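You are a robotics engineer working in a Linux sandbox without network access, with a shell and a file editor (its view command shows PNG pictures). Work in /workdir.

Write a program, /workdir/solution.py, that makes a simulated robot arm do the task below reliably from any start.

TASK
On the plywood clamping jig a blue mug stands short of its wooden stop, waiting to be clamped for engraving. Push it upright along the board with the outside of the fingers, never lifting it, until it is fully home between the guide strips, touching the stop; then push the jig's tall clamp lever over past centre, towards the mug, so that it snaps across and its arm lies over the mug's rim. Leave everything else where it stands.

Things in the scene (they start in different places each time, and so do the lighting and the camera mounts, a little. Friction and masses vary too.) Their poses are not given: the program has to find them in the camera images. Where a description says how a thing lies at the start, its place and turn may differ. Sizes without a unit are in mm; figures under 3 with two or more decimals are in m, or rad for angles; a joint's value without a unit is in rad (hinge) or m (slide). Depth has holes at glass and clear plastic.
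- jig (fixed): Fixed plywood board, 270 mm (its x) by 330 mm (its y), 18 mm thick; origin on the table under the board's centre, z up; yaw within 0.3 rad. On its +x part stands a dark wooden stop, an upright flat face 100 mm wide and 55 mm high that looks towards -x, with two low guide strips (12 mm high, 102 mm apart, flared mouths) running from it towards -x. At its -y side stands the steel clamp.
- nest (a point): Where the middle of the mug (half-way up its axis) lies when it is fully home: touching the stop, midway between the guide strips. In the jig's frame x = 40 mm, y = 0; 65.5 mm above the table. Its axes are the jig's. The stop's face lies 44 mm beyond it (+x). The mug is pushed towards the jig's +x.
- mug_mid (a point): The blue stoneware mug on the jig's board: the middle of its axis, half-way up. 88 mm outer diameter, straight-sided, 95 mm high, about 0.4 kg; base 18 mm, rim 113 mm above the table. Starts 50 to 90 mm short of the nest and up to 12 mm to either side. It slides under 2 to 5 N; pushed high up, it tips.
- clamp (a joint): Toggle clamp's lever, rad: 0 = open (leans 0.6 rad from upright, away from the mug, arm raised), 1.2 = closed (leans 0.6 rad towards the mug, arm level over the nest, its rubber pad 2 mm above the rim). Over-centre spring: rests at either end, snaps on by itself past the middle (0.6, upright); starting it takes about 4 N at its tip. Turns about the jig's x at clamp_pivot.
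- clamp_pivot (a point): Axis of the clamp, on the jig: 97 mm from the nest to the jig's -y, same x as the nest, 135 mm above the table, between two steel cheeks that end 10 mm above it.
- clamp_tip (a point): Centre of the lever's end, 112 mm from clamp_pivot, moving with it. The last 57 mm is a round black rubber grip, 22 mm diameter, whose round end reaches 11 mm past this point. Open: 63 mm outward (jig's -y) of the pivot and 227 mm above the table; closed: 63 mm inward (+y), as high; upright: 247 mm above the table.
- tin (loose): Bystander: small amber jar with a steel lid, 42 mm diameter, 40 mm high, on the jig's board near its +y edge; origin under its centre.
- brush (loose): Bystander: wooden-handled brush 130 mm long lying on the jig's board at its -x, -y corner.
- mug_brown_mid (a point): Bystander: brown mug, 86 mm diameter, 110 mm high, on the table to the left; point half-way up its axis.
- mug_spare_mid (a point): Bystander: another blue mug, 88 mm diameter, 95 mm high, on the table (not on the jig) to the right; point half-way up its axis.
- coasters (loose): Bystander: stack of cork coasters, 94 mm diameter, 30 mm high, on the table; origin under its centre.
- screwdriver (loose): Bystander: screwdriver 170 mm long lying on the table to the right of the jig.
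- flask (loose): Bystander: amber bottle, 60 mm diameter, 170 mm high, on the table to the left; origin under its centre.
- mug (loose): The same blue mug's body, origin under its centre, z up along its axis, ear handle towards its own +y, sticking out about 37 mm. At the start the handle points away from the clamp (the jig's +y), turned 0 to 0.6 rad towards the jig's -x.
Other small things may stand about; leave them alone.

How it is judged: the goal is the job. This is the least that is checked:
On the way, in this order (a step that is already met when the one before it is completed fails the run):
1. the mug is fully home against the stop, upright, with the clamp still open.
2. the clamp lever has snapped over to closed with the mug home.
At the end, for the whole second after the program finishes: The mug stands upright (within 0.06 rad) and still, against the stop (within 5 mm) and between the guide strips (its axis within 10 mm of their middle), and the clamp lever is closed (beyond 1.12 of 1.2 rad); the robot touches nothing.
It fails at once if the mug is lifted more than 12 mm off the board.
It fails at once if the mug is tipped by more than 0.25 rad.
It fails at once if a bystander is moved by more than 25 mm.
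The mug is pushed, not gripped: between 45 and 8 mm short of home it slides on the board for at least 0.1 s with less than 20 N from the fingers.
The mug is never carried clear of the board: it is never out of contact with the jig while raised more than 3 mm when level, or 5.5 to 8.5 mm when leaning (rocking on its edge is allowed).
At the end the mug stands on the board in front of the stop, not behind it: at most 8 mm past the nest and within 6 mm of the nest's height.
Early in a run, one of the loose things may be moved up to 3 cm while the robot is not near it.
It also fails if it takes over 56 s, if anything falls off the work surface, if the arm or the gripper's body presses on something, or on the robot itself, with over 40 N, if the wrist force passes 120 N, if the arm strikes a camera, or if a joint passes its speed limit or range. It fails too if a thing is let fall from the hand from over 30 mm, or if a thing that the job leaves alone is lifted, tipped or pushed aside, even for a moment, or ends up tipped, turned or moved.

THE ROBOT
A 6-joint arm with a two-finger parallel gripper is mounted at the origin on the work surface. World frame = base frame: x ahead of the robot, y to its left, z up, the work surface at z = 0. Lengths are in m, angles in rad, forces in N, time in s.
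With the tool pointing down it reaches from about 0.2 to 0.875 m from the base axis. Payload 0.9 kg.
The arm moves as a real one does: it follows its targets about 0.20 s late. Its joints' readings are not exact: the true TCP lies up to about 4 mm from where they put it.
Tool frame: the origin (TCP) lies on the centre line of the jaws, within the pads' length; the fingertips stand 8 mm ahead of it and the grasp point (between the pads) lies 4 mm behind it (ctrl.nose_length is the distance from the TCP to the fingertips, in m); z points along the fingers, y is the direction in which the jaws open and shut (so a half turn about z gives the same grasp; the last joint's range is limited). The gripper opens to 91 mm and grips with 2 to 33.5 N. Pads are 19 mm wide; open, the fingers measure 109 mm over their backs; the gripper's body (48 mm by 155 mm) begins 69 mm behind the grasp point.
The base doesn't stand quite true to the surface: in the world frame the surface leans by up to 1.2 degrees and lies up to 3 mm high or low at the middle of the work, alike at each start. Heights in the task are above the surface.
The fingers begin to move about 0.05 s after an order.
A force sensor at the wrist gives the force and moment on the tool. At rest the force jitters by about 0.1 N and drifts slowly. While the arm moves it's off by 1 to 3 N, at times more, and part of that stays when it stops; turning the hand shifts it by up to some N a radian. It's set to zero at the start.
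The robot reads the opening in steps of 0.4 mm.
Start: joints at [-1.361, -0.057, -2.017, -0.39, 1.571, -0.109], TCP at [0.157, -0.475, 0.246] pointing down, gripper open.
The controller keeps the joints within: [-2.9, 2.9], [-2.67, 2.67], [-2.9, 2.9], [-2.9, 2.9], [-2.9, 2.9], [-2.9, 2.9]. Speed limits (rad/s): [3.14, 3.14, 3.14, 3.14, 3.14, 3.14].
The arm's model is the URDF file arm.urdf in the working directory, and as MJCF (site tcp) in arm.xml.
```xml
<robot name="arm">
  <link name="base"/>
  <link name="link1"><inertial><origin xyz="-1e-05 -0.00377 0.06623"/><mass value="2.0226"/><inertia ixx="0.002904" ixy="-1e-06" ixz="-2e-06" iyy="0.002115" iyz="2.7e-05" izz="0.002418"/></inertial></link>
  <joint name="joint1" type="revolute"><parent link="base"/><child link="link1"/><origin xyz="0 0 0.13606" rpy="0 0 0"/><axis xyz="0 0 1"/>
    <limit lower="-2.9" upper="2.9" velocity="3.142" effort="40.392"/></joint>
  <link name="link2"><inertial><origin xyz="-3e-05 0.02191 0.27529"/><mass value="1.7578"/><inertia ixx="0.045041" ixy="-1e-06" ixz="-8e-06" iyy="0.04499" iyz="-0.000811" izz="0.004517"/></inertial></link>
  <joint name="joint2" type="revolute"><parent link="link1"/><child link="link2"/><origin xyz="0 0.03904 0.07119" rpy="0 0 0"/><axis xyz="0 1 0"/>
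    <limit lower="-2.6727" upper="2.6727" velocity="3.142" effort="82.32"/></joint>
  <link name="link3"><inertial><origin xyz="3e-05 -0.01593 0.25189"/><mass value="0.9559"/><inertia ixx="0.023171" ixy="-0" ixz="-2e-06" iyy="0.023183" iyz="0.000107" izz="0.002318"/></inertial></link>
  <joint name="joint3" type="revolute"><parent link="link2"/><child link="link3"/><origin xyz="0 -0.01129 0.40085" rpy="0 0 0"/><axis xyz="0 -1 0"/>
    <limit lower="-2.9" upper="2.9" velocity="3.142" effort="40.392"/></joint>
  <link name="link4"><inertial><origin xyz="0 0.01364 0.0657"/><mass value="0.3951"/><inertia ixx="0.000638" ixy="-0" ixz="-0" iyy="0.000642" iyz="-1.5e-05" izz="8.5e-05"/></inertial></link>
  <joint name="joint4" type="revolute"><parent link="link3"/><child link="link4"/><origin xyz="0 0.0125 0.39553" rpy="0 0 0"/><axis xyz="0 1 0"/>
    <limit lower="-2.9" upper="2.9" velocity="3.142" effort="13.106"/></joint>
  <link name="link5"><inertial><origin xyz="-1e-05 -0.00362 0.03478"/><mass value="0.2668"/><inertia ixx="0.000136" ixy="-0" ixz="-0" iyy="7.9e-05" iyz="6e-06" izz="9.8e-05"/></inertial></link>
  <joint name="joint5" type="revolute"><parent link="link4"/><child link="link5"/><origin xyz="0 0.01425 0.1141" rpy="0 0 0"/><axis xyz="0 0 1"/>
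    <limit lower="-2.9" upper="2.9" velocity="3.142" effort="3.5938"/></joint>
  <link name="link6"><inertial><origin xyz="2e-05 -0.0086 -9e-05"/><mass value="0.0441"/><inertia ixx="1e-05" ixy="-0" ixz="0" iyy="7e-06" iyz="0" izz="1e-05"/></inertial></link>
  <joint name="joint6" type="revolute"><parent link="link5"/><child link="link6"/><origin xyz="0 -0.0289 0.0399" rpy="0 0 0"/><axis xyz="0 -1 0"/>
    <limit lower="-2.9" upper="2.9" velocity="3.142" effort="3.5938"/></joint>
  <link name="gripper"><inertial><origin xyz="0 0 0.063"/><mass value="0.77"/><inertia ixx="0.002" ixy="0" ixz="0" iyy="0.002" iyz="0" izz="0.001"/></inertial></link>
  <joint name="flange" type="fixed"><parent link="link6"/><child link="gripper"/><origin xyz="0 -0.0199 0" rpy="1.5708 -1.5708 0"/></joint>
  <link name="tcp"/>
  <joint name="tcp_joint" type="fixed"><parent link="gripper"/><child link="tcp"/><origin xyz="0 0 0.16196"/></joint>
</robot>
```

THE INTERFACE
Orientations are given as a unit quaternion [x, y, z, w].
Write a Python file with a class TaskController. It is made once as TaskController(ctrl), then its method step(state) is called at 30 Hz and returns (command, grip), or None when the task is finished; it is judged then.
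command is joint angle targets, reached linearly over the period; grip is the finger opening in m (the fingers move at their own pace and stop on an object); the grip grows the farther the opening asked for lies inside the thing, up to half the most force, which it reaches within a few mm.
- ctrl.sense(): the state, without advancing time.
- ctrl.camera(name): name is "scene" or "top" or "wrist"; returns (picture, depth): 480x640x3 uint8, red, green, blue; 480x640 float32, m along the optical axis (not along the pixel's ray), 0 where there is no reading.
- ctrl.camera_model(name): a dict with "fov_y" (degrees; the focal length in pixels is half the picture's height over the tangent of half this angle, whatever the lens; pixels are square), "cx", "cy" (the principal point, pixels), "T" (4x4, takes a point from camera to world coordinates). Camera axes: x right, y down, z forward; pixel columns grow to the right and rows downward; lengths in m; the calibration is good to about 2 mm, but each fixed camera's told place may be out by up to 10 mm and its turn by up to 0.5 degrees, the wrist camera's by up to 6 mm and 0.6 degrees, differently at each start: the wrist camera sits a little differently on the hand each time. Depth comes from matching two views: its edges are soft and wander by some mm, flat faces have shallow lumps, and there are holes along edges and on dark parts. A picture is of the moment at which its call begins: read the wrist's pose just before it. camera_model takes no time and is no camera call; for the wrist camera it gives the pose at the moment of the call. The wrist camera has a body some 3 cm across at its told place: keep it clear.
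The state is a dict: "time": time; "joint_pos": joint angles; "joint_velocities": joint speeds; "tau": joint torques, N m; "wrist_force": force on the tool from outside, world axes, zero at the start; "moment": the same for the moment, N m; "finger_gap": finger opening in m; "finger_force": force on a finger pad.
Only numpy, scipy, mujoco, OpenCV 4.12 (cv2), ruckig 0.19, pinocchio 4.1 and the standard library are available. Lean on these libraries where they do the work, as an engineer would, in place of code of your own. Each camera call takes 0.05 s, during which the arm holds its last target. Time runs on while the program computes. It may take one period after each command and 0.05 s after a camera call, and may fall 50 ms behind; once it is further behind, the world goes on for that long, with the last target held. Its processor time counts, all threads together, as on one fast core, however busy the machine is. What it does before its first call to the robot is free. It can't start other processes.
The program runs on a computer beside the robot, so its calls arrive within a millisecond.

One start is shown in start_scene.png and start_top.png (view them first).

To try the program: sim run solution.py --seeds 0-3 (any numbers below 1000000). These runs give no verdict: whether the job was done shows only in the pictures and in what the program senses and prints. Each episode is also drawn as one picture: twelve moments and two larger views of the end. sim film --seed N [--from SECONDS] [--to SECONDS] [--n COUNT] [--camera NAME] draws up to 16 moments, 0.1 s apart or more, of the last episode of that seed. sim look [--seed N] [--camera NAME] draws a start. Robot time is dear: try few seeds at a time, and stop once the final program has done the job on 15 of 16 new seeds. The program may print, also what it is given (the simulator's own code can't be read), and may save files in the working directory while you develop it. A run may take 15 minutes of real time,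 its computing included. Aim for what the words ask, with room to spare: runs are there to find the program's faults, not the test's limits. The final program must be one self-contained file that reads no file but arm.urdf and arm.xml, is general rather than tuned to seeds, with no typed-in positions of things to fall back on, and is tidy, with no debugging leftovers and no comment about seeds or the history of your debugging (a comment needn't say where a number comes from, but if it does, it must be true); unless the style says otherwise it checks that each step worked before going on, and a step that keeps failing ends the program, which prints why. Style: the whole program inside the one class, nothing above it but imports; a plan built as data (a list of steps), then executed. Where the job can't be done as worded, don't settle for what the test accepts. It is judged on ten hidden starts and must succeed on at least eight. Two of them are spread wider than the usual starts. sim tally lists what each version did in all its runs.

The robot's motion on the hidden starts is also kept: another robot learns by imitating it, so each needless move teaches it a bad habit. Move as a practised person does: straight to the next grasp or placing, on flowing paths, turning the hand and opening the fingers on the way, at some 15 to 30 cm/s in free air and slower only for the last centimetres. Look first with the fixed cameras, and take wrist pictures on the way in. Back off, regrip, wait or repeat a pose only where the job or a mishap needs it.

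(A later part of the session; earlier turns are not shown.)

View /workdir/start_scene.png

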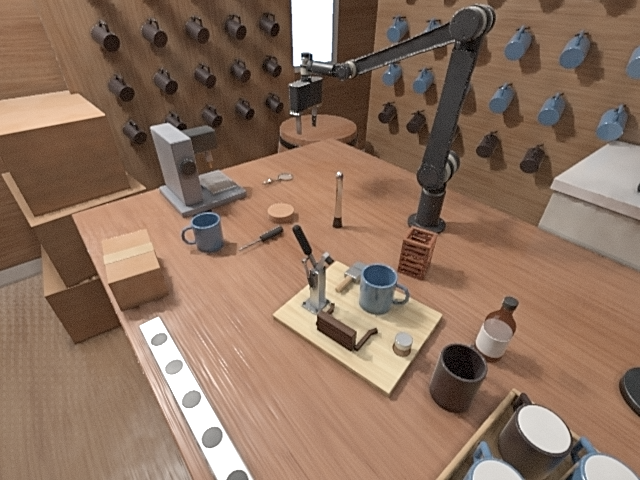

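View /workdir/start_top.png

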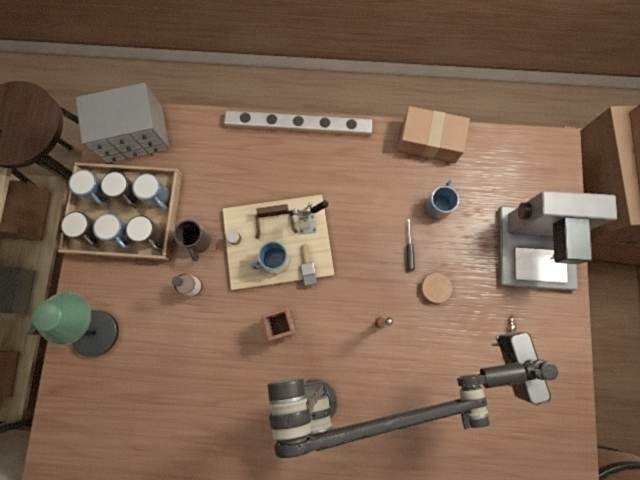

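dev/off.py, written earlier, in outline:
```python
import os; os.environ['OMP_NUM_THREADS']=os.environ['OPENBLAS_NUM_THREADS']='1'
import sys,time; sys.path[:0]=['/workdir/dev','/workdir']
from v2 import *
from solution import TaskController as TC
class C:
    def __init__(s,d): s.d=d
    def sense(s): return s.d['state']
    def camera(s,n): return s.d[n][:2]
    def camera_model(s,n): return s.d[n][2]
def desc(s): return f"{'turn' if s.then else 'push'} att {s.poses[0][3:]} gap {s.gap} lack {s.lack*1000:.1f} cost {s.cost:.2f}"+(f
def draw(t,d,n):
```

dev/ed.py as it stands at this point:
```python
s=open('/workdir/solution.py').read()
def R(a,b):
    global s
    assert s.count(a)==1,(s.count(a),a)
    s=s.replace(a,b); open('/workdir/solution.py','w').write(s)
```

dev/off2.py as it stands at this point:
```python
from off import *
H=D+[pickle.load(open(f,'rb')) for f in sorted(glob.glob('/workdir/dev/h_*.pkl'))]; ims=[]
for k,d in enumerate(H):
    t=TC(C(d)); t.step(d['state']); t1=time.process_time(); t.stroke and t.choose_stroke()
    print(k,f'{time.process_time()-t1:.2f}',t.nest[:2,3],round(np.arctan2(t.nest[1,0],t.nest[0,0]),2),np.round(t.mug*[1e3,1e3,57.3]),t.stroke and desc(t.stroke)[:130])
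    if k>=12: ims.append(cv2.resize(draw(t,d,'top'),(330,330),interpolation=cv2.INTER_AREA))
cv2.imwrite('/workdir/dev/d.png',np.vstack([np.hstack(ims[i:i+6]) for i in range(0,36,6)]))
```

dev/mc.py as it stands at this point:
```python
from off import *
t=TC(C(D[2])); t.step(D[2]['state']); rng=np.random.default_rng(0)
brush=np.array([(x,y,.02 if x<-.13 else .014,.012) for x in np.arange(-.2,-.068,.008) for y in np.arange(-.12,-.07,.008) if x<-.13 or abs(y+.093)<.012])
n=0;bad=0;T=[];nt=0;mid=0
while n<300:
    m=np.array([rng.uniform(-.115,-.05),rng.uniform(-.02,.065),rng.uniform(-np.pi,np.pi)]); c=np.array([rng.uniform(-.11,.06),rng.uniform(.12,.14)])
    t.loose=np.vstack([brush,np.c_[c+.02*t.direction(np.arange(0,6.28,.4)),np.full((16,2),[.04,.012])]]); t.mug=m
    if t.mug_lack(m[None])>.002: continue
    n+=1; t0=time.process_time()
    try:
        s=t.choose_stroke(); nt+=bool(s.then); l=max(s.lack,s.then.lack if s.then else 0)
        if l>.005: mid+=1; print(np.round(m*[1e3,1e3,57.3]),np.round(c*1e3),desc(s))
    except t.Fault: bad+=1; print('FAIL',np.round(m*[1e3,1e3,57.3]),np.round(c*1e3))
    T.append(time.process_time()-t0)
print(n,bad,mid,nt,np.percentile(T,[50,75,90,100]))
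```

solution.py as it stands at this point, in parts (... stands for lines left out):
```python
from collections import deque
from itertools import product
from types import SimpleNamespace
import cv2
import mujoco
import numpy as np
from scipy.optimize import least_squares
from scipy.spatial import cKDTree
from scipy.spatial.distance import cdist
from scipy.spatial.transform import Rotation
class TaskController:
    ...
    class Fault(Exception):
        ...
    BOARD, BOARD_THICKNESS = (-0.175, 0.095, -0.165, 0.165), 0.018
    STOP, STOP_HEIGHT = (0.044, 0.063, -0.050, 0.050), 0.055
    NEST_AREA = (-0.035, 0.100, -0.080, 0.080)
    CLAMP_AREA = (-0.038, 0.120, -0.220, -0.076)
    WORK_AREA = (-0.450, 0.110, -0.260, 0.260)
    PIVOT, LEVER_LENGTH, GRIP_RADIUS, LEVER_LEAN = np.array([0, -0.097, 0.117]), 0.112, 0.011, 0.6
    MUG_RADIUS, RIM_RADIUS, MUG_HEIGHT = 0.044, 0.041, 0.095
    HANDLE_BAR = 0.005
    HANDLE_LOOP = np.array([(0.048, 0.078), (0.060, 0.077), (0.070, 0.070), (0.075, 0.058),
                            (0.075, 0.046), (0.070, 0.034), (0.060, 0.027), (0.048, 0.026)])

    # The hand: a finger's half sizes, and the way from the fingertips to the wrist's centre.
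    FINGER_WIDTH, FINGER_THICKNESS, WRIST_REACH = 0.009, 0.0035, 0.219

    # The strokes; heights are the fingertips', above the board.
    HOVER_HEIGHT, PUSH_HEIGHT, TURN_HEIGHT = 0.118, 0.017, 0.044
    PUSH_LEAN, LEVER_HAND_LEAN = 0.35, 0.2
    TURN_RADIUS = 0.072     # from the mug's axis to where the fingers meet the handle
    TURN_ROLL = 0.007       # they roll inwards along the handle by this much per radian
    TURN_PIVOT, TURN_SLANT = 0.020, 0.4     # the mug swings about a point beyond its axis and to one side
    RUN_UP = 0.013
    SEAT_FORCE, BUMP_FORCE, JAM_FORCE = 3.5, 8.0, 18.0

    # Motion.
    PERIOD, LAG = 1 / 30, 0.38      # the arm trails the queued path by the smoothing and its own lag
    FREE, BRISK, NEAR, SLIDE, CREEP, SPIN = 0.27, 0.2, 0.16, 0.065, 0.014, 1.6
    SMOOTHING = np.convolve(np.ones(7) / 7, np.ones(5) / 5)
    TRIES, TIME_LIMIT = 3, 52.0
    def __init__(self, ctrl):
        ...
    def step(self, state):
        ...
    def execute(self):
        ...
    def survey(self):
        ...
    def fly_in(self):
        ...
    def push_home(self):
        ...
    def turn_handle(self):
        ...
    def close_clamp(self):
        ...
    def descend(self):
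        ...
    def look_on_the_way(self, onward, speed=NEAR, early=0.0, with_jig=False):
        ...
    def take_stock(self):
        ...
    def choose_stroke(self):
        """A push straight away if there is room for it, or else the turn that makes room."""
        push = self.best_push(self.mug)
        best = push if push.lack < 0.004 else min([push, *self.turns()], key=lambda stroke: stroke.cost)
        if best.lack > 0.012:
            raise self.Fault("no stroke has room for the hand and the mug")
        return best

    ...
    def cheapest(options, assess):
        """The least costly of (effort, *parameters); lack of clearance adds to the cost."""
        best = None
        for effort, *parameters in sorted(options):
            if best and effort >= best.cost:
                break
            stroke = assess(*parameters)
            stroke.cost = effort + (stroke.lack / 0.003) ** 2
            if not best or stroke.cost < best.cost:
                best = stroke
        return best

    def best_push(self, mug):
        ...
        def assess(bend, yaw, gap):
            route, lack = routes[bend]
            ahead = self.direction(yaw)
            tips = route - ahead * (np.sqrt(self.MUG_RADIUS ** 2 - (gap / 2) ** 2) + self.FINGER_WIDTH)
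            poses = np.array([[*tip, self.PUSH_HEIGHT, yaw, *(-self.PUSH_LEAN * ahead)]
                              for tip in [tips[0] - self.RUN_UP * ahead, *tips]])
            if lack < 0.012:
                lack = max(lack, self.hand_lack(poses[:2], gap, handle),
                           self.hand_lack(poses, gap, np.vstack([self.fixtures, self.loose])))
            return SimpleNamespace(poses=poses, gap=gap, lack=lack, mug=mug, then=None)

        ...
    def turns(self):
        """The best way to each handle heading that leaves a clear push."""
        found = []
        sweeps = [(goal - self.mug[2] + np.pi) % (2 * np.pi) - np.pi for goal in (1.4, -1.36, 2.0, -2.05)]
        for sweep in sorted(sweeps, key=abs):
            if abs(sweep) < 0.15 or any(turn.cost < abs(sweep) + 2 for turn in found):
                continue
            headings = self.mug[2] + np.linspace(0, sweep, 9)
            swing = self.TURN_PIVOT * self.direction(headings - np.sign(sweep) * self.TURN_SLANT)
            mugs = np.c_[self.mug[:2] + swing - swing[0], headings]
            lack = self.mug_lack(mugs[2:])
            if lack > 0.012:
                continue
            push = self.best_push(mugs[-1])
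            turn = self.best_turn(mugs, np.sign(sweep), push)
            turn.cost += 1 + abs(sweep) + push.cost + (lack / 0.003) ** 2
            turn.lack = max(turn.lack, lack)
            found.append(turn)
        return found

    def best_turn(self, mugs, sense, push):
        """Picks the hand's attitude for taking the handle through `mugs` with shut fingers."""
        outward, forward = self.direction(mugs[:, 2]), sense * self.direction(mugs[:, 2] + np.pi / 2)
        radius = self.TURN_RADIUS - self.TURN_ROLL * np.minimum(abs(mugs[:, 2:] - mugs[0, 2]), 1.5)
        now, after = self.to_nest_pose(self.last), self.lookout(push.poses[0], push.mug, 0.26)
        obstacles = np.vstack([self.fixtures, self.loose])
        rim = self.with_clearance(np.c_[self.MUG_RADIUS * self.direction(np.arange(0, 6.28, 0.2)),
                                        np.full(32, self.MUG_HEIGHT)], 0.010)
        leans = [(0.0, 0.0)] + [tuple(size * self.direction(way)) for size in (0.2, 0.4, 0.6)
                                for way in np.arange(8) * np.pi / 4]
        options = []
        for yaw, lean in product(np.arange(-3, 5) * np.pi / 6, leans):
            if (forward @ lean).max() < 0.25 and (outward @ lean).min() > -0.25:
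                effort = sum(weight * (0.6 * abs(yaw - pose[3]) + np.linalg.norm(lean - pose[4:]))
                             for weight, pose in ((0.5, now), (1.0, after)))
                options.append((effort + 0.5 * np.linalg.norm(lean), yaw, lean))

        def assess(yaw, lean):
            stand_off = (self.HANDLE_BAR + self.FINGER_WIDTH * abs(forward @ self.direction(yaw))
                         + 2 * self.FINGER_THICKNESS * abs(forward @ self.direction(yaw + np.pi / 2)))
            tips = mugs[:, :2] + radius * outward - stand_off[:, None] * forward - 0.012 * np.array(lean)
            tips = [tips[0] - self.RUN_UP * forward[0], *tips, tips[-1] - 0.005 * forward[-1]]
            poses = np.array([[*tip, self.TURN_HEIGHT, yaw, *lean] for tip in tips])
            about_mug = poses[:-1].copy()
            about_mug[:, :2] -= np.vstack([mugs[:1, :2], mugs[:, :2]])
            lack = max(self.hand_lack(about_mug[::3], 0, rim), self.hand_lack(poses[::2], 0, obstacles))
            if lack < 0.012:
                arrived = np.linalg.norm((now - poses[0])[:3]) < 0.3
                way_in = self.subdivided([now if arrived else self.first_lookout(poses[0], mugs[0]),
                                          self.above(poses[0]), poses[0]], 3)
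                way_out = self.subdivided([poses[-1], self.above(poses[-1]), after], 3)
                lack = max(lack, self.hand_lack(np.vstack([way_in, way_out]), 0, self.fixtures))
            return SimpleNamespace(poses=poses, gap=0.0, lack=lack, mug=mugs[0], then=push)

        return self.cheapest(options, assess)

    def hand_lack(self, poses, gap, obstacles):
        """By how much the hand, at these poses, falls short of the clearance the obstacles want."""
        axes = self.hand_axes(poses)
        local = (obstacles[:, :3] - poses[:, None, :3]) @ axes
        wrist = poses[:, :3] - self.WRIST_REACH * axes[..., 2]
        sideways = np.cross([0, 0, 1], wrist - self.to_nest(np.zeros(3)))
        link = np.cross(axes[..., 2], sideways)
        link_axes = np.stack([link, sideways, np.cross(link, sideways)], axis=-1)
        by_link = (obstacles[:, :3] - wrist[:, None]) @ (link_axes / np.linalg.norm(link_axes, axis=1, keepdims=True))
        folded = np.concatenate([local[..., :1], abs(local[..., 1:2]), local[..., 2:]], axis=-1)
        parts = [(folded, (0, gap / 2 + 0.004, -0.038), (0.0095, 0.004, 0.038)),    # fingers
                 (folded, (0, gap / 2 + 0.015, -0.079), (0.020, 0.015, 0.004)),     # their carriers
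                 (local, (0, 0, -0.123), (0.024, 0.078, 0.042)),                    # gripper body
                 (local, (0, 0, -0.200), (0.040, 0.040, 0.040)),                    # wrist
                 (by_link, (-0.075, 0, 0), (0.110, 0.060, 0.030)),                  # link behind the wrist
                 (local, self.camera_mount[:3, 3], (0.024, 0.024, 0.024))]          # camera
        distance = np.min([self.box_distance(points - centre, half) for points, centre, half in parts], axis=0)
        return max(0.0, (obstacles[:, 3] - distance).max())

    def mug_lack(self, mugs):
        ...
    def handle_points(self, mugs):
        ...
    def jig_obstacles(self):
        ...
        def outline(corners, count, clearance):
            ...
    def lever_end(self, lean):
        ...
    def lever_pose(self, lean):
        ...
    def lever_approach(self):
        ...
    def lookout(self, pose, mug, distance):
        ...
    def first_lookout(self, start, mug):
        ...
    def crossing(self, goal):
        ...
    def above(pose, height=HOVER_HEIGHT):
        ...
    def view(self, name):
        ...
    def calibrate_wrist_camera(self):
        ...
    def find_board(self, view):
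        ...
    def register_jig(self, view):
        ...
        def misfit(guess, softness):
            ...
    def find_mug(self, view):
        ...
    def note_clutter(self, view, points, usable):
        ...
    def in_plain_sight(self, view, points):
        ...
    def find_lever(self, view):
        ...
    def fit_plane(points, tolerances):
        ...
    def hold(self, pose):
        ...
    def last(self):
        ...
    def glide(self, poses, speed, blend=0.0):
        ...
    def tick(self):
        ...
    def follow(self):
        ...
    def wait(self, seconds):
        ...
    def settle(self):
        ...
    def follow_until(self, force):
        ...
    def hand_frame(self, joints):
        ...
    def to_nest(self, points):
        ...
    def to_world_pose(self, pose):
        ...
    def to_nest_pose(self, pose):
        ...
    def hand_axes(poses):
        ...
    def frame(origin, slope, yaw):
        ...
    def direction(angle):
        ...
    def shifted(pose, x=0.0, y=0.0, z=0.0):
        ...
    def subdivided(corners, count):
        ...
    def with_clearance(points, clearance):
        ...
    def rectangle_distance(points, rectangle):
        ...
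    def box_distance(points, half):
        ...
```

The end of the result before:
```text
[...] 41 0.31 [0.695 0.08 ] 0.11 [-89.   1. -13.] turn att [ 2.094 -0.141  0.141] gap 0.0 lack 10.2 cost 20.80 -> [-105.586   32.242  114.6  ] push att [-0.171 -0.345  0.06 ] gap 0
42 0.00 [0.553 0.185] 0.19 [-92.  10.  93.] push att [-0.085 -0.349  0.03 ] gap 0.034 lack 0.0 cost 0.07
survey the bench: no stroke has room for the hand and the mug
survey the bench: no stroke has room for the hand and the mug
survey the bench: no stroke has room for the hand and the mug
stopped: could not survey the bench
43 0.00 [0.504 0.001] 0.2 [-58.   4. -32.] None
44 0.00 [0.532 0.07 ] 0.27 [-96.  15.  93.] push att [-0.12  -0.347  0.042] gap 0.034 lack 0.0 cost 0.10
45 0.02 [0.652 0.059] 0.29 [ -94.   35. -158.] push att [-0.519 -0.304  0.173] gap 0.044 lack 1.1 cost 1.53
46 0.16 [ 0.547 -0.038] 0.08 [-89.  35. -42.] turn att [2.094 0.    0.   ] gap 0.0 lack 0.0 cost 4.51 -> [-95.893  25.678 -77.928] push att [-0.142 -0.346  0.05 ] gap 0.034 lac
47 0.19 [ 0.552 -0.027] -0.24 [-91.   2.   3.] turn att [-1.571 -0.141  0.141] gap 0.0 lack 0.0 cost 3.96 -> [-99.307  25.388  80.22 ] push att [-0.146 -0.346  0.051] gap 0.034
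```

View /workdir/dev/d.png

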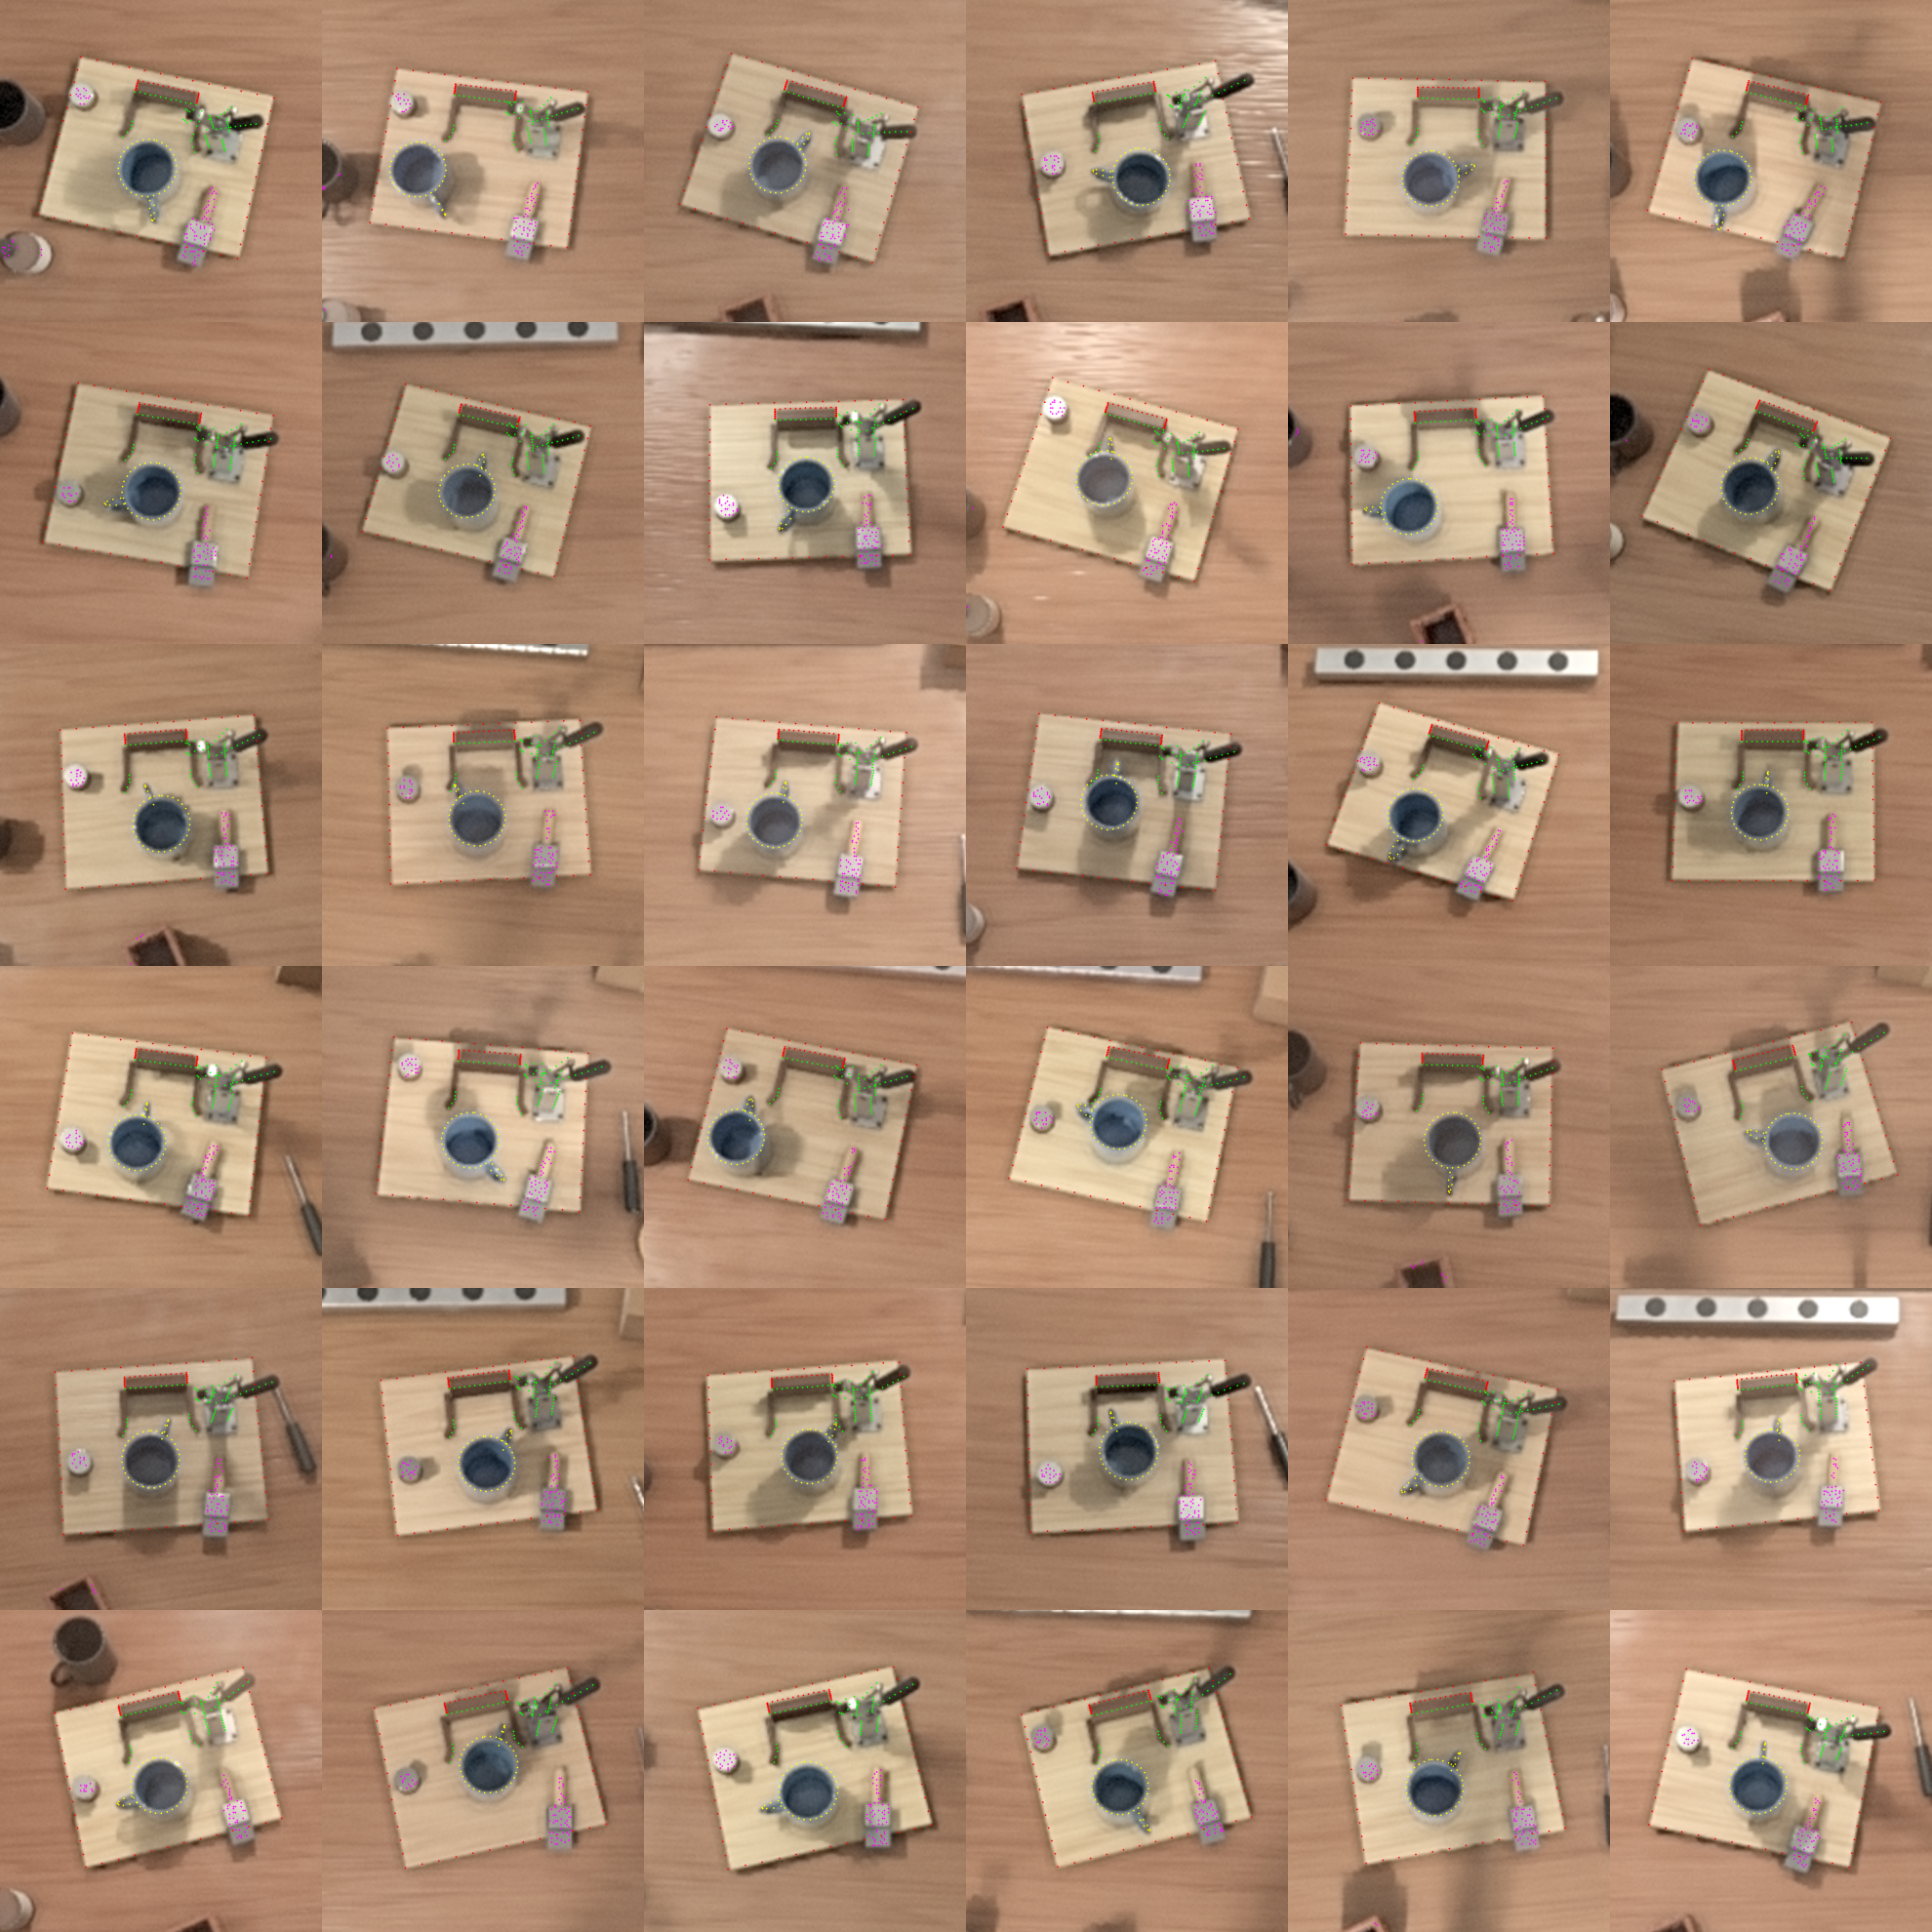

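```bash
cd /workdir; sed -i 's/(0.024, 0.024, 0.024))\]/(0.018, 0.018, 0.018))]/' solution.py; cat > dev/mc2.py <<'E'
from off import *
from itertools import product
t=TC(C(D[2])); t.step(D[2]['state']); s=t
cases=[(-83,-8,-36),(-58,4,-32),(-89,1,-13),(-68,19,-3),(-83,17,-8),(-81,18,-22),(-79,18,-26),(-99,6,-39),(-79,1,-9),(-101,25,-3),(-96,27,-32),(-90,33,35)]
rim=s.with_clearance(np.c_[s.MUG_RADIUS*s.direction(np.arange(0,6.28,0.2)),np.full(32,s.MUG_HEIGHT)],0.007)
from multiprocessing import Pool
def f(a):
    c,goal=a;m=np.array(c)/[1e3,1e3,57.3]
    sw=goal-m[2]; h=m[2]+np.linspace(0,sw,9); sense=np.sign(sw); g=.02*s.direction(h-sense*.4); mugs=np.c_[m[:2]+g-g[0],h]
    out,fw=s.direction(h),sense*s.direction(h+np.pi/2); rad=.072-.007*np.minimum(abs(h-h[0]),1.5)[:,None]
    res={};z=.056
    for mode in('fix','yaw','lean','both'):
      best=(99,)
      for yaw,dy,dl,(size,way) in product(np.arange(-4,3)*np.pi/6,(-1,-.5,.5,1) if mode in('yaw','both') else (0,),(-1,1) if mode in('lean','both') else (0,),[(0,0)]+list(product((.2,.4,.6,.8),np.arange(1,5)*np.pi/4))):
        u=np.linspace(0,1,9);Y=yaw+dy*u; L=size*s.direction(way+dl*u)
        lf,lo=(fw*L).sum(1)[:,None],(out*L).sum(1)[:,None]
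        so=.005+.009*abs((fw*s.direction(Y)).sum(1))+.007*abs((fw*s.direction(Y+np.pi/2)).sum(1))
        tips=mugs[:,:2]+(rad-.012*lo)*out-(so[:,None]+.02*np.maximum(lf,0))*fw
        P=np.c_[tips,np.full(9,z),Y,L]; P=np.vstack([P[0]-np.r_[.010*fw[0],0,0,0,0],P]); A=P.copy(); A[:,:2]-=np.vstack([mugs[:1,:2],mugs[:,:2]])
        l=s.hand_lack(A[::3],0,rim)
        if l*1e3>best[0]+.5: continue
        l=max(l,s.hand_lack(np.vstack([P,s.above(P[0],.08),s.above(P[0]),s.above(P[-1],.08),s.above(P[-1])]),0,s.fixtures))
        best=min(best,(round(l*1e3),size,round(abs(yaw),1),round(yaw*57.3),round(way*57.3),dy,dl))
      res[mode]=(best[0],best[3],best[1],*best[4:])
    return c,goal,res
for r in Pool(4).map(f,list(product(cases,(1.3,-1.25)))): print(*r)
E
python3 dev/mc2.py | sed 's/np.float64//g'
```

```text
(-83, -8, -36) 1.3 {'fix': (1, -60, 0.6, 90, 0, 0), 'yaw': (1, -30, 0.4, 90, -1, 0), 'lean': (0, -30, 0.4, 135, 0, -1), 'both': (0, -30, 0.4, 135, 0.5, -1)}
(-83, -8, -36) -1.25 {'fix': (0, -30, 0.4, 180, 0, 0), 'yaw': (0, -30, 0.4, 180, 0.5, 0), 'lean': (1, -30, 0.4, 135, 0, 1), 'both': (2, -30, 0.4, 135, 0.5, 1)}
(-58, 4, -32) 1.3 {'fix': (6, -60, 0.6, 90, 0, 0), 'yaw': (6, -60, 0.6, 90, -1, 0), 'lean': (6, -60, 0.6, 90, 0, -1), 'both': (6, -60, 0.6, 90, -1, -1)}
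(-58, 4, -32) -1.25 {'fix': (6, -30, 0.6, 180, 0, 0), 'yaw': (5, -60, 0.4, 135, 1, 0), 'lean': (7, -60, 0.4, 45, 0, 1), 'both': (3, -60, 0.4, 135, 1, 1)}
(-89, 1, -13) 1.3 {'fix': (0, -30, 0.2, 135, 0, 0), 'yaw': (0, -30, 0.2, 135, -1, 0), 'lean': (0, -30, 0.2, 135, 0, -1), 'both': (0, -30, 0.2, 135, -1, -1)}
(-89, 1, -13) -1.25 {'fix': (1, -30, 0.2, 135, 0, 0), 'yaw': (1, -60, 0.2, 135, 0.5, 0), 'lean': (0, -30, 0.2, 90, 0, 1), 'both': (0, -30, 0.2, 135, 0.5, 1)}
(-68, 19, -3) 1.3 {'fix': (0, -60, 0.2, 90, 0, 0), 'yaw': (0, -60, 0.2, 90, -1, 0), 'lean': (0, -60, 0.2, 90, 0, -1), 'both': (0, -60, 0.2, 90, -1, -1)}
(-68, 19, -3) -1.25 {'fix': (1, -90, 0.8, 45, 0, 0), 'yaw': (1, -30, 0.8, 45, -1, 0), 'lean': (3, -30, 0.2, 180, 0, -1), 'both': (1, -60, 0.2, 90, 0.5, 1)}
(-83, 17, -8) 1.3 {'fix': (0, -30, 0.2, 135, 0, 0), 'yaw': (0, -30, 0.2, 135, -1, 0), 'lean': (0, -30, 0.2, 135, 0, -1), 'both': (0, -30, 0.2, 135, -1, -1)}
(-83, 17, -8) -1.25 {'fix': (1, -30, 0.2, 90, 0, 0), 'yaw': (0, -30, 0.2, 180, 0.5, 0), 'lean': (0, -30, 0.2, 90, 0, 1), 'both': (0, -30, 0.2, 135, 0.5, 1)}
(-81, 18, -22) 1.3 {'fix': (0, -30, 0.2, 135, 0, 0), 'yaw': (0, -30, 0.2, 135, -1, 0), 'lean': (0, -30, 0.2, 135, 0, -1), 'both': (0, -30, 0.2, 135, -1, -1)}
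(-81, 18, -22) -1.25 {'fix': (0, -30, 0.2, 135, 0, 0), 'yaw': (0, -30, 0.2, 135, -0.5, 0), 'lean': (0, -30, 0.2, 90, 0, 1), 'both': (0, -30, 0.2, 135, 0.5, 1)}
(-79, 18, -26) 1.3 {'fix': (0, -30, 0.2, 135, 0, 0), 'yaw': (0, -30, 0.2, 135, -1, 0), 'lean': (0, -30, 0.2, 135, 0, -1), 'both': (0, -30, 0.2, 135, -1, -1)}
(-79, 18, -26) -1.25 {'fix': (0, -30, 0.2, 135, 0, 0), 'yaw': (0, -30, 0.2, 135, -0.5, 0), 'lean': (0, -30, 0.2, 180, 0, -1), 'both': (0, -30, 0.2, 135, 0.5, 1)}
(-99, 6, -39) 1.3 {'fix': (0, -30, 0.2, 135, 0, 0), 'yaw': (0, 0, 0.2, 135, -1, 0), 'lean': (0, -30, 0.2, 135, 0, -1), 'both': (0, 0, 0.2, 90, -1, 1)}
(-99, 6, -39) -1.25 {'fix': (0, -30, 0.2, 135, 0, 0), 'yaw': (0, -30, 0.2, 90, -0.5, 0), 'lean': (0, -30, 0.2, 90, 0, 1), 'both': (0, -30, 0.2, 90, -0.5, 1)}
(-79, 1, -9) 1.3 {'fix': (0, -30, 0.4, 135, 0, 0), 'yaw': (0, -30, 0.4, 135, -1, 0), 'lean': (0, -30, 0.4, 135, 0, -1), 'both': (0, -30, 0.4, 135, -1, -1)}
(-79, 1, -9) -1.25 {'fix': (2, -30, 0.4, 180, 0, 0), 'yaw': (2, -60, 0.2, 135, 1, 0), 'lean': (2, -30, 0.2, 180, 0, -1), 'both': (2, -60, 0.2, 135, 1, 1)}
(-101, 25, -3) 1.3 {'fix': (0, -90, 0, 0, 0, 0), 'yaw': (0, -90, 0, 0, -1, 0), 'lean': (0, -90, 0, 0, 0, -1), 'both': (0, -90, 0, 0, -1, -1)}
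(-101, 25, -3) -1.25 {'fix': (0, 0, 0.2, 180, 0, 0), 'yaw': (0, 0, 0.2, 90, -1, 0), 'lean': (0, 0, 0.2, 135, 0, 1), 'both': (0, 0, 0.2, 90, -1, 1)}
(-96, 27, -32) 1.3 {'fix': (0, -30, 0.2, 90, 0, 0), 'yaw': (0, 0, 0.2, 135, -1, 0), 'lean': (0, -30, 0.2, 90, 0, -1), 'both': (0, 0, 0.2, 135, -1, -1)}
(-96, 27, -32) -1.25 {'fix': (0, -30, 0.2, 90, 0, 0), 'yaw': (0, -30, 0.2, 90, -0.5, 0), 'lean': (0, -30, 0.2, 45, 0, 1), 'both': (0, -30, 0.2, 45, -0.5, 1)}
(-90, 33, 35) 1.3 {'fix': (0, 0, 0, 0, 0, 0), 'yaw': (0, 0, 0, 0, -1, 0), 'lean': (0, 0, 0, 0, 0, -1), 'both': (0, 0, 0, 0, -1, -1)}
(-90, 33, 35) -1.25 {'fix': (1, -30, 0.2, 180, 0, 0), 'yaw': (0, 60, 0.6, 45, 1, 0), 'lean': (1, -60, 0.2, 135, 0, -1), 'both': (1, 0, 0.2, 135, -1, -1)}
```

```bash
cd /workdir; python3 - <<'E'
import sys; sys.path.insert(0,'dev')
import ed
from ed import R
def between(a,b,new):
    s=ed.s; i=s.index(a); j=s.index(b,i); R(s[i:j],new)
R("0.118, 0.017, 0.044","0.118, 0.017, 0.055")
R("(1.4, -1.36, 2.0, -2.05)","(1.33, -1.3, 2.0, -2.05)")
between("    def best_turn","    def hand_lack",'''    def best_turn(self, mugs, sense, push):
        """Picks the hand's attitude for taking the handle through `mugs` with shut fingers."""
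        outward, forward = self.direction(mugs[:, 2]), sense * self.direction(mugs[:, 2] + np.pi / 2)
        radius = self.TURN_RADIUS - self.TURN_ROLL * np.minimum(abs(mugs[:, 2] - mugs[0, 2]), 1.5)
        now, after = self.to_nest_pose(self.last), self.lookout(push.poses[0], push.mug, 0.26)
        obstacles = np.vstack([self.fixtures, self.loose])
        around = self.MUG_RADIUS * self.direction(np.linspace(0, 2 * np.pi, 32, endpoint=False))
        rim = self.with_clearance(np.c_[around, np.full(32, self.MUG_HEIGHT)], 0.008)
        leans = [(0.0, 0.0)] + [tuple(size * self.direction(way)) for size in (0.2, 0.4, 0.6)
                                for way in np.radians([45, 90, 135, 180, 225])]
        options = []
        for yaw, lean in product(np.radians([-90, -60, -30, 0, 30]), leans):
            effort = sum(weight * (0.6 * abs(yaw - pose[3]) + np.linalg.norm(lean - pose[4:]))
                         for weight, pose in ((0.5, now), (1.0, after)))
            options.append((effort + np.linalg.norm(lean), yaw, lean))

        def assess(yaw, lean):
            # The fingers meet the handle above their tips, so a leaning hand stands further off.
            stand_off = (self.HANDLE_BAR + self.FINGER_WIDTH * abs(forward @ self.direction(yaw))
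                         + 2 * self.FINGER_THICKNESS * abs(forward @ self.direction(yaw + np.pi / 2))
                         + 0.02 * np.maximum(forward @ lean, 0))
            reach = radius - 0.012 * (outward @ lean)
            tips = mugs[:, :2] + reach[:, None] * outward - stand_off[:, None] * forward
            tips = [tips[0] - self.RUN_UP * forward[0], *tips, tips[-1] - 0.005 * forward[-1]]
            poses = np.array([[*tip, self.TURN_HEIGHT, yaw, *lean] for tip in tips])
            about_mug = poses[:-1].copy()
            about_mug[:, :2] -= np.vstack([mugs[:1, :2], mugs[:, :2]])
            lack = self.hand_lack(about_mug[::3], 0, rim)
            if lack < self.NO_ROOM:
                lack = max(lack, self.hand_lack(poses[:-1], 0, obstacles))
            if lack < self.NO_ROOM:
                arrived = np.linalg.norm((now - poses[0])[:3]) < 0.3
                way_in = [now if arrived else self.first_lookout(poses[0], mugs[0]), self.above(poses[0]), poses[0]]
                way_out = [poses[-1], self.above(poses[-1]), after]
                transits = np.vstack([self.subdivided(way_in, 3), self.subdivided(way_out, 3)])
                lack = max(lack, self.hand_lack(transits, 0, self.fixtures))
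            return SimpleNamespace(poses=poses, gap=0.0, lack=max(lack, 0), mug=mugs[0], then=push)

        return self.cheapest(options, assess)

'''.replace("max(lack, 0)","lack"))
R("    RUN_UP = 0.013\n","    RUN_UP = 0.012\n    NO_ROOM = 0.011         # a stroke that lacks this much of the clearance wanted is not made\n")
R("if best.lack > 0.012","if best.lack >= self.NO_ROOM")
R("            if lack < 0.012:","            if lack < self.NO_ROOM:")
R("            if lack > 0.012:","            if lack >= self.NO_ROOM:")
R("stroke.cost = effort + (stroke.lack / 0.003) ** 2","stroke.cost = effort + (stroke.lack / 0.003) ** 2")
E
python3 dev/off2.py | grep -v "\] push att .* lack 0.0 cost [0-9.]*$" | cut -c1-175; python3 dev/mc.py
```

```text
0 0.01 [0.652 0.06 ] 0.27 [-109.   64.   -6.] turn att [0. 0. 0.] gap 0.0 lack 0.1 cost 3.35 -> [-115.855   42.129  -74.49 ] push att [-0.189 -0.344  0.066] gap 0.034 lack 0.0
2 0.02 [0.614 0.038] 0.05 [-91.  31. -12.] turn att [-0.524 -0.2    0.   ] gap 0.0 lack 1.3 cost 3.30 -> [-97.831  11.102 -74.49 ] push att [-0.072 -0.349  0.025] gap 0.034 
4 0.01 [0.684 0.024] -0.14 [-90.  33.  35.] turn att [-0.524  0.     0.   ] gap 0.0 lack 1.6 cost 3.29 -> [-97.723  44.575  76.209] push att [-0.247 -0.339  0.086] gap 0.044 
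6 0.01 [0.496 0.098] -0.07 [-97.  31. -14.] turn att [ 0.  -0.2  0. ] gap 0.0 lack 0.7 cost 3.02 -> [-104.82    12.126  -74.49 ] push att [-0.072 -0.349  0.025] gap 0.034 lac
8 0.02 [0.642 0.243] 0.17 [-96.  27. -32.] turn att [-0.524 -0.2    0.   ] gap 0.0 lack 0.6 cost 2.84 -> [-103.766   13.996  -74.49 ] push att [-0.086 -0.349  0.03 ] gap 0.0
9 0.01 [0.649 0.04 ] 0.16 [-98.   4.  14.] turn att [-0.524 -0.2    0.   ] gap 0.0 lack 0.1 cost 3.19 -> [-105.948   23.134   76.209] push att [-0.125 -0.347  0.043] gap 0.0
14 0.05 [0.535 0.051] -0.28 [-81.  18. -22.] turn att [-0.524 -0.141  0.141] gap 0.0 lack 1.8 cost 3.31 -> [-88.641   1.499 -74.49 ] push att [ 0.005 -0.35  -0.002] gap 0.034 
16 0.01 [0.567 0.018] -0.08 [-98.  23. -66.] push att [-0.124 -0.347  0.043] gap 0.034 lack 1.9 cost 0.54
17 0.02 [0.573 0.125] -0.26 [-108.   41. -174.] push att [-0.009 -0.35   0.003] gap 0.044 lack 0.2 cost 0.75
19 0.18 [0.681 0.119] -0.25 [-90.  -4.  -3.] turn att [-1.047 -0.141  0.141] gap 0.0 lack 1.0 cost 3.75 -> [-95.697  21.092  76.209] push att [-0.128 -0.347  0.045] gap 0.034 
21 0.02 [0.599 0.137] -0.25 [-67.  12.  12.] turn att [-1.047 -0.141  0.141] gap 0.0 lack 0.0 cost 3.51 -> [-74.582  31.934  76.209] push att [-0.246 -0.339  0.085] gap 0.044 
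23 0.22 [0.522 0.166] -0.25 [-79.   1.  -9.] turn att [-0.524 -0.283  0.283] gap 0.0 lack 0.6 cost 3.93 -> [-84.221  27.043  76.209] push att [-0.186 -0.344  0.065] gap 0.034 
24 0.01 [0.511 0.114] 0.0 [-96.  -4.  20.] turn att [-0.524 -0.2    0.   ] gap 0.0 lack 0.5 cost 3.02 -> [-104.492   13.362   76.209] push att [-0.095 -0.348  0.033] gap 0.0
25 0.01 [0.634 0.032] 0.11 [-93.  17.  28.] turn att [-0.524  0.     0.   ] gap 0.0 lack 0.0 cost 2.87 -> [-101.102   31.087   76.209] push att [-0.173 -0.345  0.06 ] gap 0.0
26 0.01 [0.605 0.018] -0.08 [-101.   39.   -7.] turn att [ 0.  -0.2  0. ] gap 0.0 lack 0.0 cost 3.13 -> [-108.166   17.798  -74.49 ] push att [-0.106 -0.348  0.037] gap 0.034 
27 0.20 [0.59  0.039] -0.11 [-68.  19.  -3.] turn att [-0.524 -0.141  0.141] gap 0.0 lack 4.1 cost 5.28 -> [-74.259  -3.123 -74.49 ] push att [ 0.065 -0.349 -0.023] gap 0.034 
29 0.19 [0.609 0.074] 0.07 [-83.  17.  -8.] turn att [-0.524  0.     0.2  ] gap 0.0 lack 2.6 cost 4.22 -> [-89.472  -3.334 -74.49 ] push att [ 0.049 -0.35  -0.017] gap 0.034 
30 0.01 [ 0.614 -0.024] -0.14 [-101.   25.   -3.] turn att [ 0.  -0.2  0. ] gap 0.0 lack 0.4 cost 3.05 -> [-107.815    2.634  -74.49 ] push att [-0.004 -0.35   0.002] gap 0.03
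32 0.02 [0.635 0.157] -0.1 [-110.   84.   -1.] turn att [-0.524 -0.2    0.   ] gap 0.0 lack 0.3 cost 3.49 -> [-115.78    60.797  -74.49 ] push att [-0.315 -0.333  0.108] gap 0
35 0.08 [ 0.603 -0.044] 0.26 [-98.  -6.  56.] turn att [0. 0. 0.] gap 0.0 lack 0.0 cost 2.17 -> [-102.852   -0.728   76.209] push att [ 0.005 -0.35  -0.002] gap 0.034 lack 0.0
36 0.03 [ 0.499 -0.041] -0.06 [-79.  18. -26.] turn att [-0.524 -0.141  0.141] gap 0.0 lack 1.3 cost 3.10 -> [-86.492   3.378 -74.49 ] push att [-0.013 -0.35   0.005] gap 0.03
37 0.02 [0.677 0.015] 0.12 [-99.   6. -39.] turn att [ 0.  -0.4  0. ] gap 0.0 lack 0.6 cost 2.79 -> [-105.599   -4.299  -74.49 ] push att [ 0.044 -0.35  -0.016] gap 0.034 lac
38 0.10 [0.609 0.103] 0.06 [-83.  -8. -36.] turn att [-0.524 -0.141  0.141] gap 0.0 lack 2.1 cost 4.64 -> [-81.519  25.178  76.209] push att [-0.181 -0.344  0.063] gap 0.034 
39 0.02 [ 0.504 -0.015] 0.08 [-68.   4.  20.] turn att [-1.047 -0.141  0.141] gap 0.0 lack 0.0 cost 3.32 -> [-76.258  21.315  76.209] push att [-0.167 -0.345  0.058] gap 0.034
40 0.00 [ 0.596 -0.017] -0.28 [-88.  -9. 138.] push att [ 0.081 -0.349 -0.028] gap 0.034 lack 0.5 cost 0.10
41 0.12 [0.695 0.08 ] 0.11 [-89.   1. -13.] turn att [-0.524 -0.141  0.141] gap 0.0 lack 3.0 cost 4.47 -> [-95.946 -18.623 -74.49 ] push att [ 0.125 -0.347 -0.044] gap 0.034 
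43 0.36 [0.504 0.001] 0.2 [-58.   4. -32.] turn att [-1.047 -0.283  0.283] gap 0.0 lack 5.9 cost 8.23 -> [ -79.179  -12.53  -117.465] push att [ 0.096 -0.348 -0.034] gap 0.0
45 0.02 [0.652 0.059] 0.29 [ -94.   35. -158.] push att [-0.519 -0.304  0.173] gap 0.044 lack 1.1 cost 1.53
46 0.02 [ 0.547 -0.038] 0.08 [-89.  35. -42.] turn att [-0.524 -0.141  0.141] gap 0.0 lack 0.0 cost 2.73 -> [-94.931  26.396 -74.49 ] push att [-0.148 -0.346  0.052] gap 0.034
47 0.01 [ 0.552 -0.027] -0.24 [-91.   2.   3.] turn att [-0.524 -0.141  0.141] gap 0.0 lack 0.0 cost 3.34 -> [-98.156  24.591  76.209] push att [-0.144 -0.346  0.05 ] gap 0.03
[ -76.   62. -154.] [-25. 135.] push att [-0.51  -0.305  0.171] gap 0.044 lack 5.1 cost 4.21
[-68. -13. -53.] [-22. 129.] turn att [-0.524 -0.283  0.283] gap 0.0 lack 5.2 cost 7.84 -> [-60.731  22.471  76.209] push att [-0.228 -0.341  0.079] gap 0.044 lack 0.0 cost 0.31
FAIL [-59. -13. -42.] [-82. 128.]
[-61.  26.  57.] [-48. 124.] push att [-0.259 -0.338  0.09 ] gap 0.044 lack 8.5 cost 8.36
[-58.   4. -34.] [-24. 139.] turn att [-1.047 -0.283  0.283] gap 0.0 lack 5.7 cost 7.93 -> [ -79.498  -12.492 -117.465] push att [ 0.096 -0.348 -0.033] gap 0.034 lack 0.0 cost 0.12
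[ -72.   62. -157.] [ 19. 125.] push att [-0.515 -0.305  0.172] gap 0.044 lack 7.8 cost 8.08
[-79. -18. -54.] [-109.  126.] turn att [-0.524 -0.283  0.283] gap 0.0 lack 5.2 cost 8.40 -> [-83.63   21.607 114.6  ] push att [-0.153 -0.346  0.053] gap 0.034 lack 0.0 cost 0.18
[-63.  -9. -46.] [  0. 127.] turn att [-1.047 -0.283  0.283] gap 0.0 lack 8.0 cost 11.56 -> [ -82.893  -21.556 -117.465] push att [ 0.154 -0.346 -0.054] gap 0.034 lack 0.0 cost 0.18
300 1 7 97 [0.008 0.021 0.087 0.368]
```

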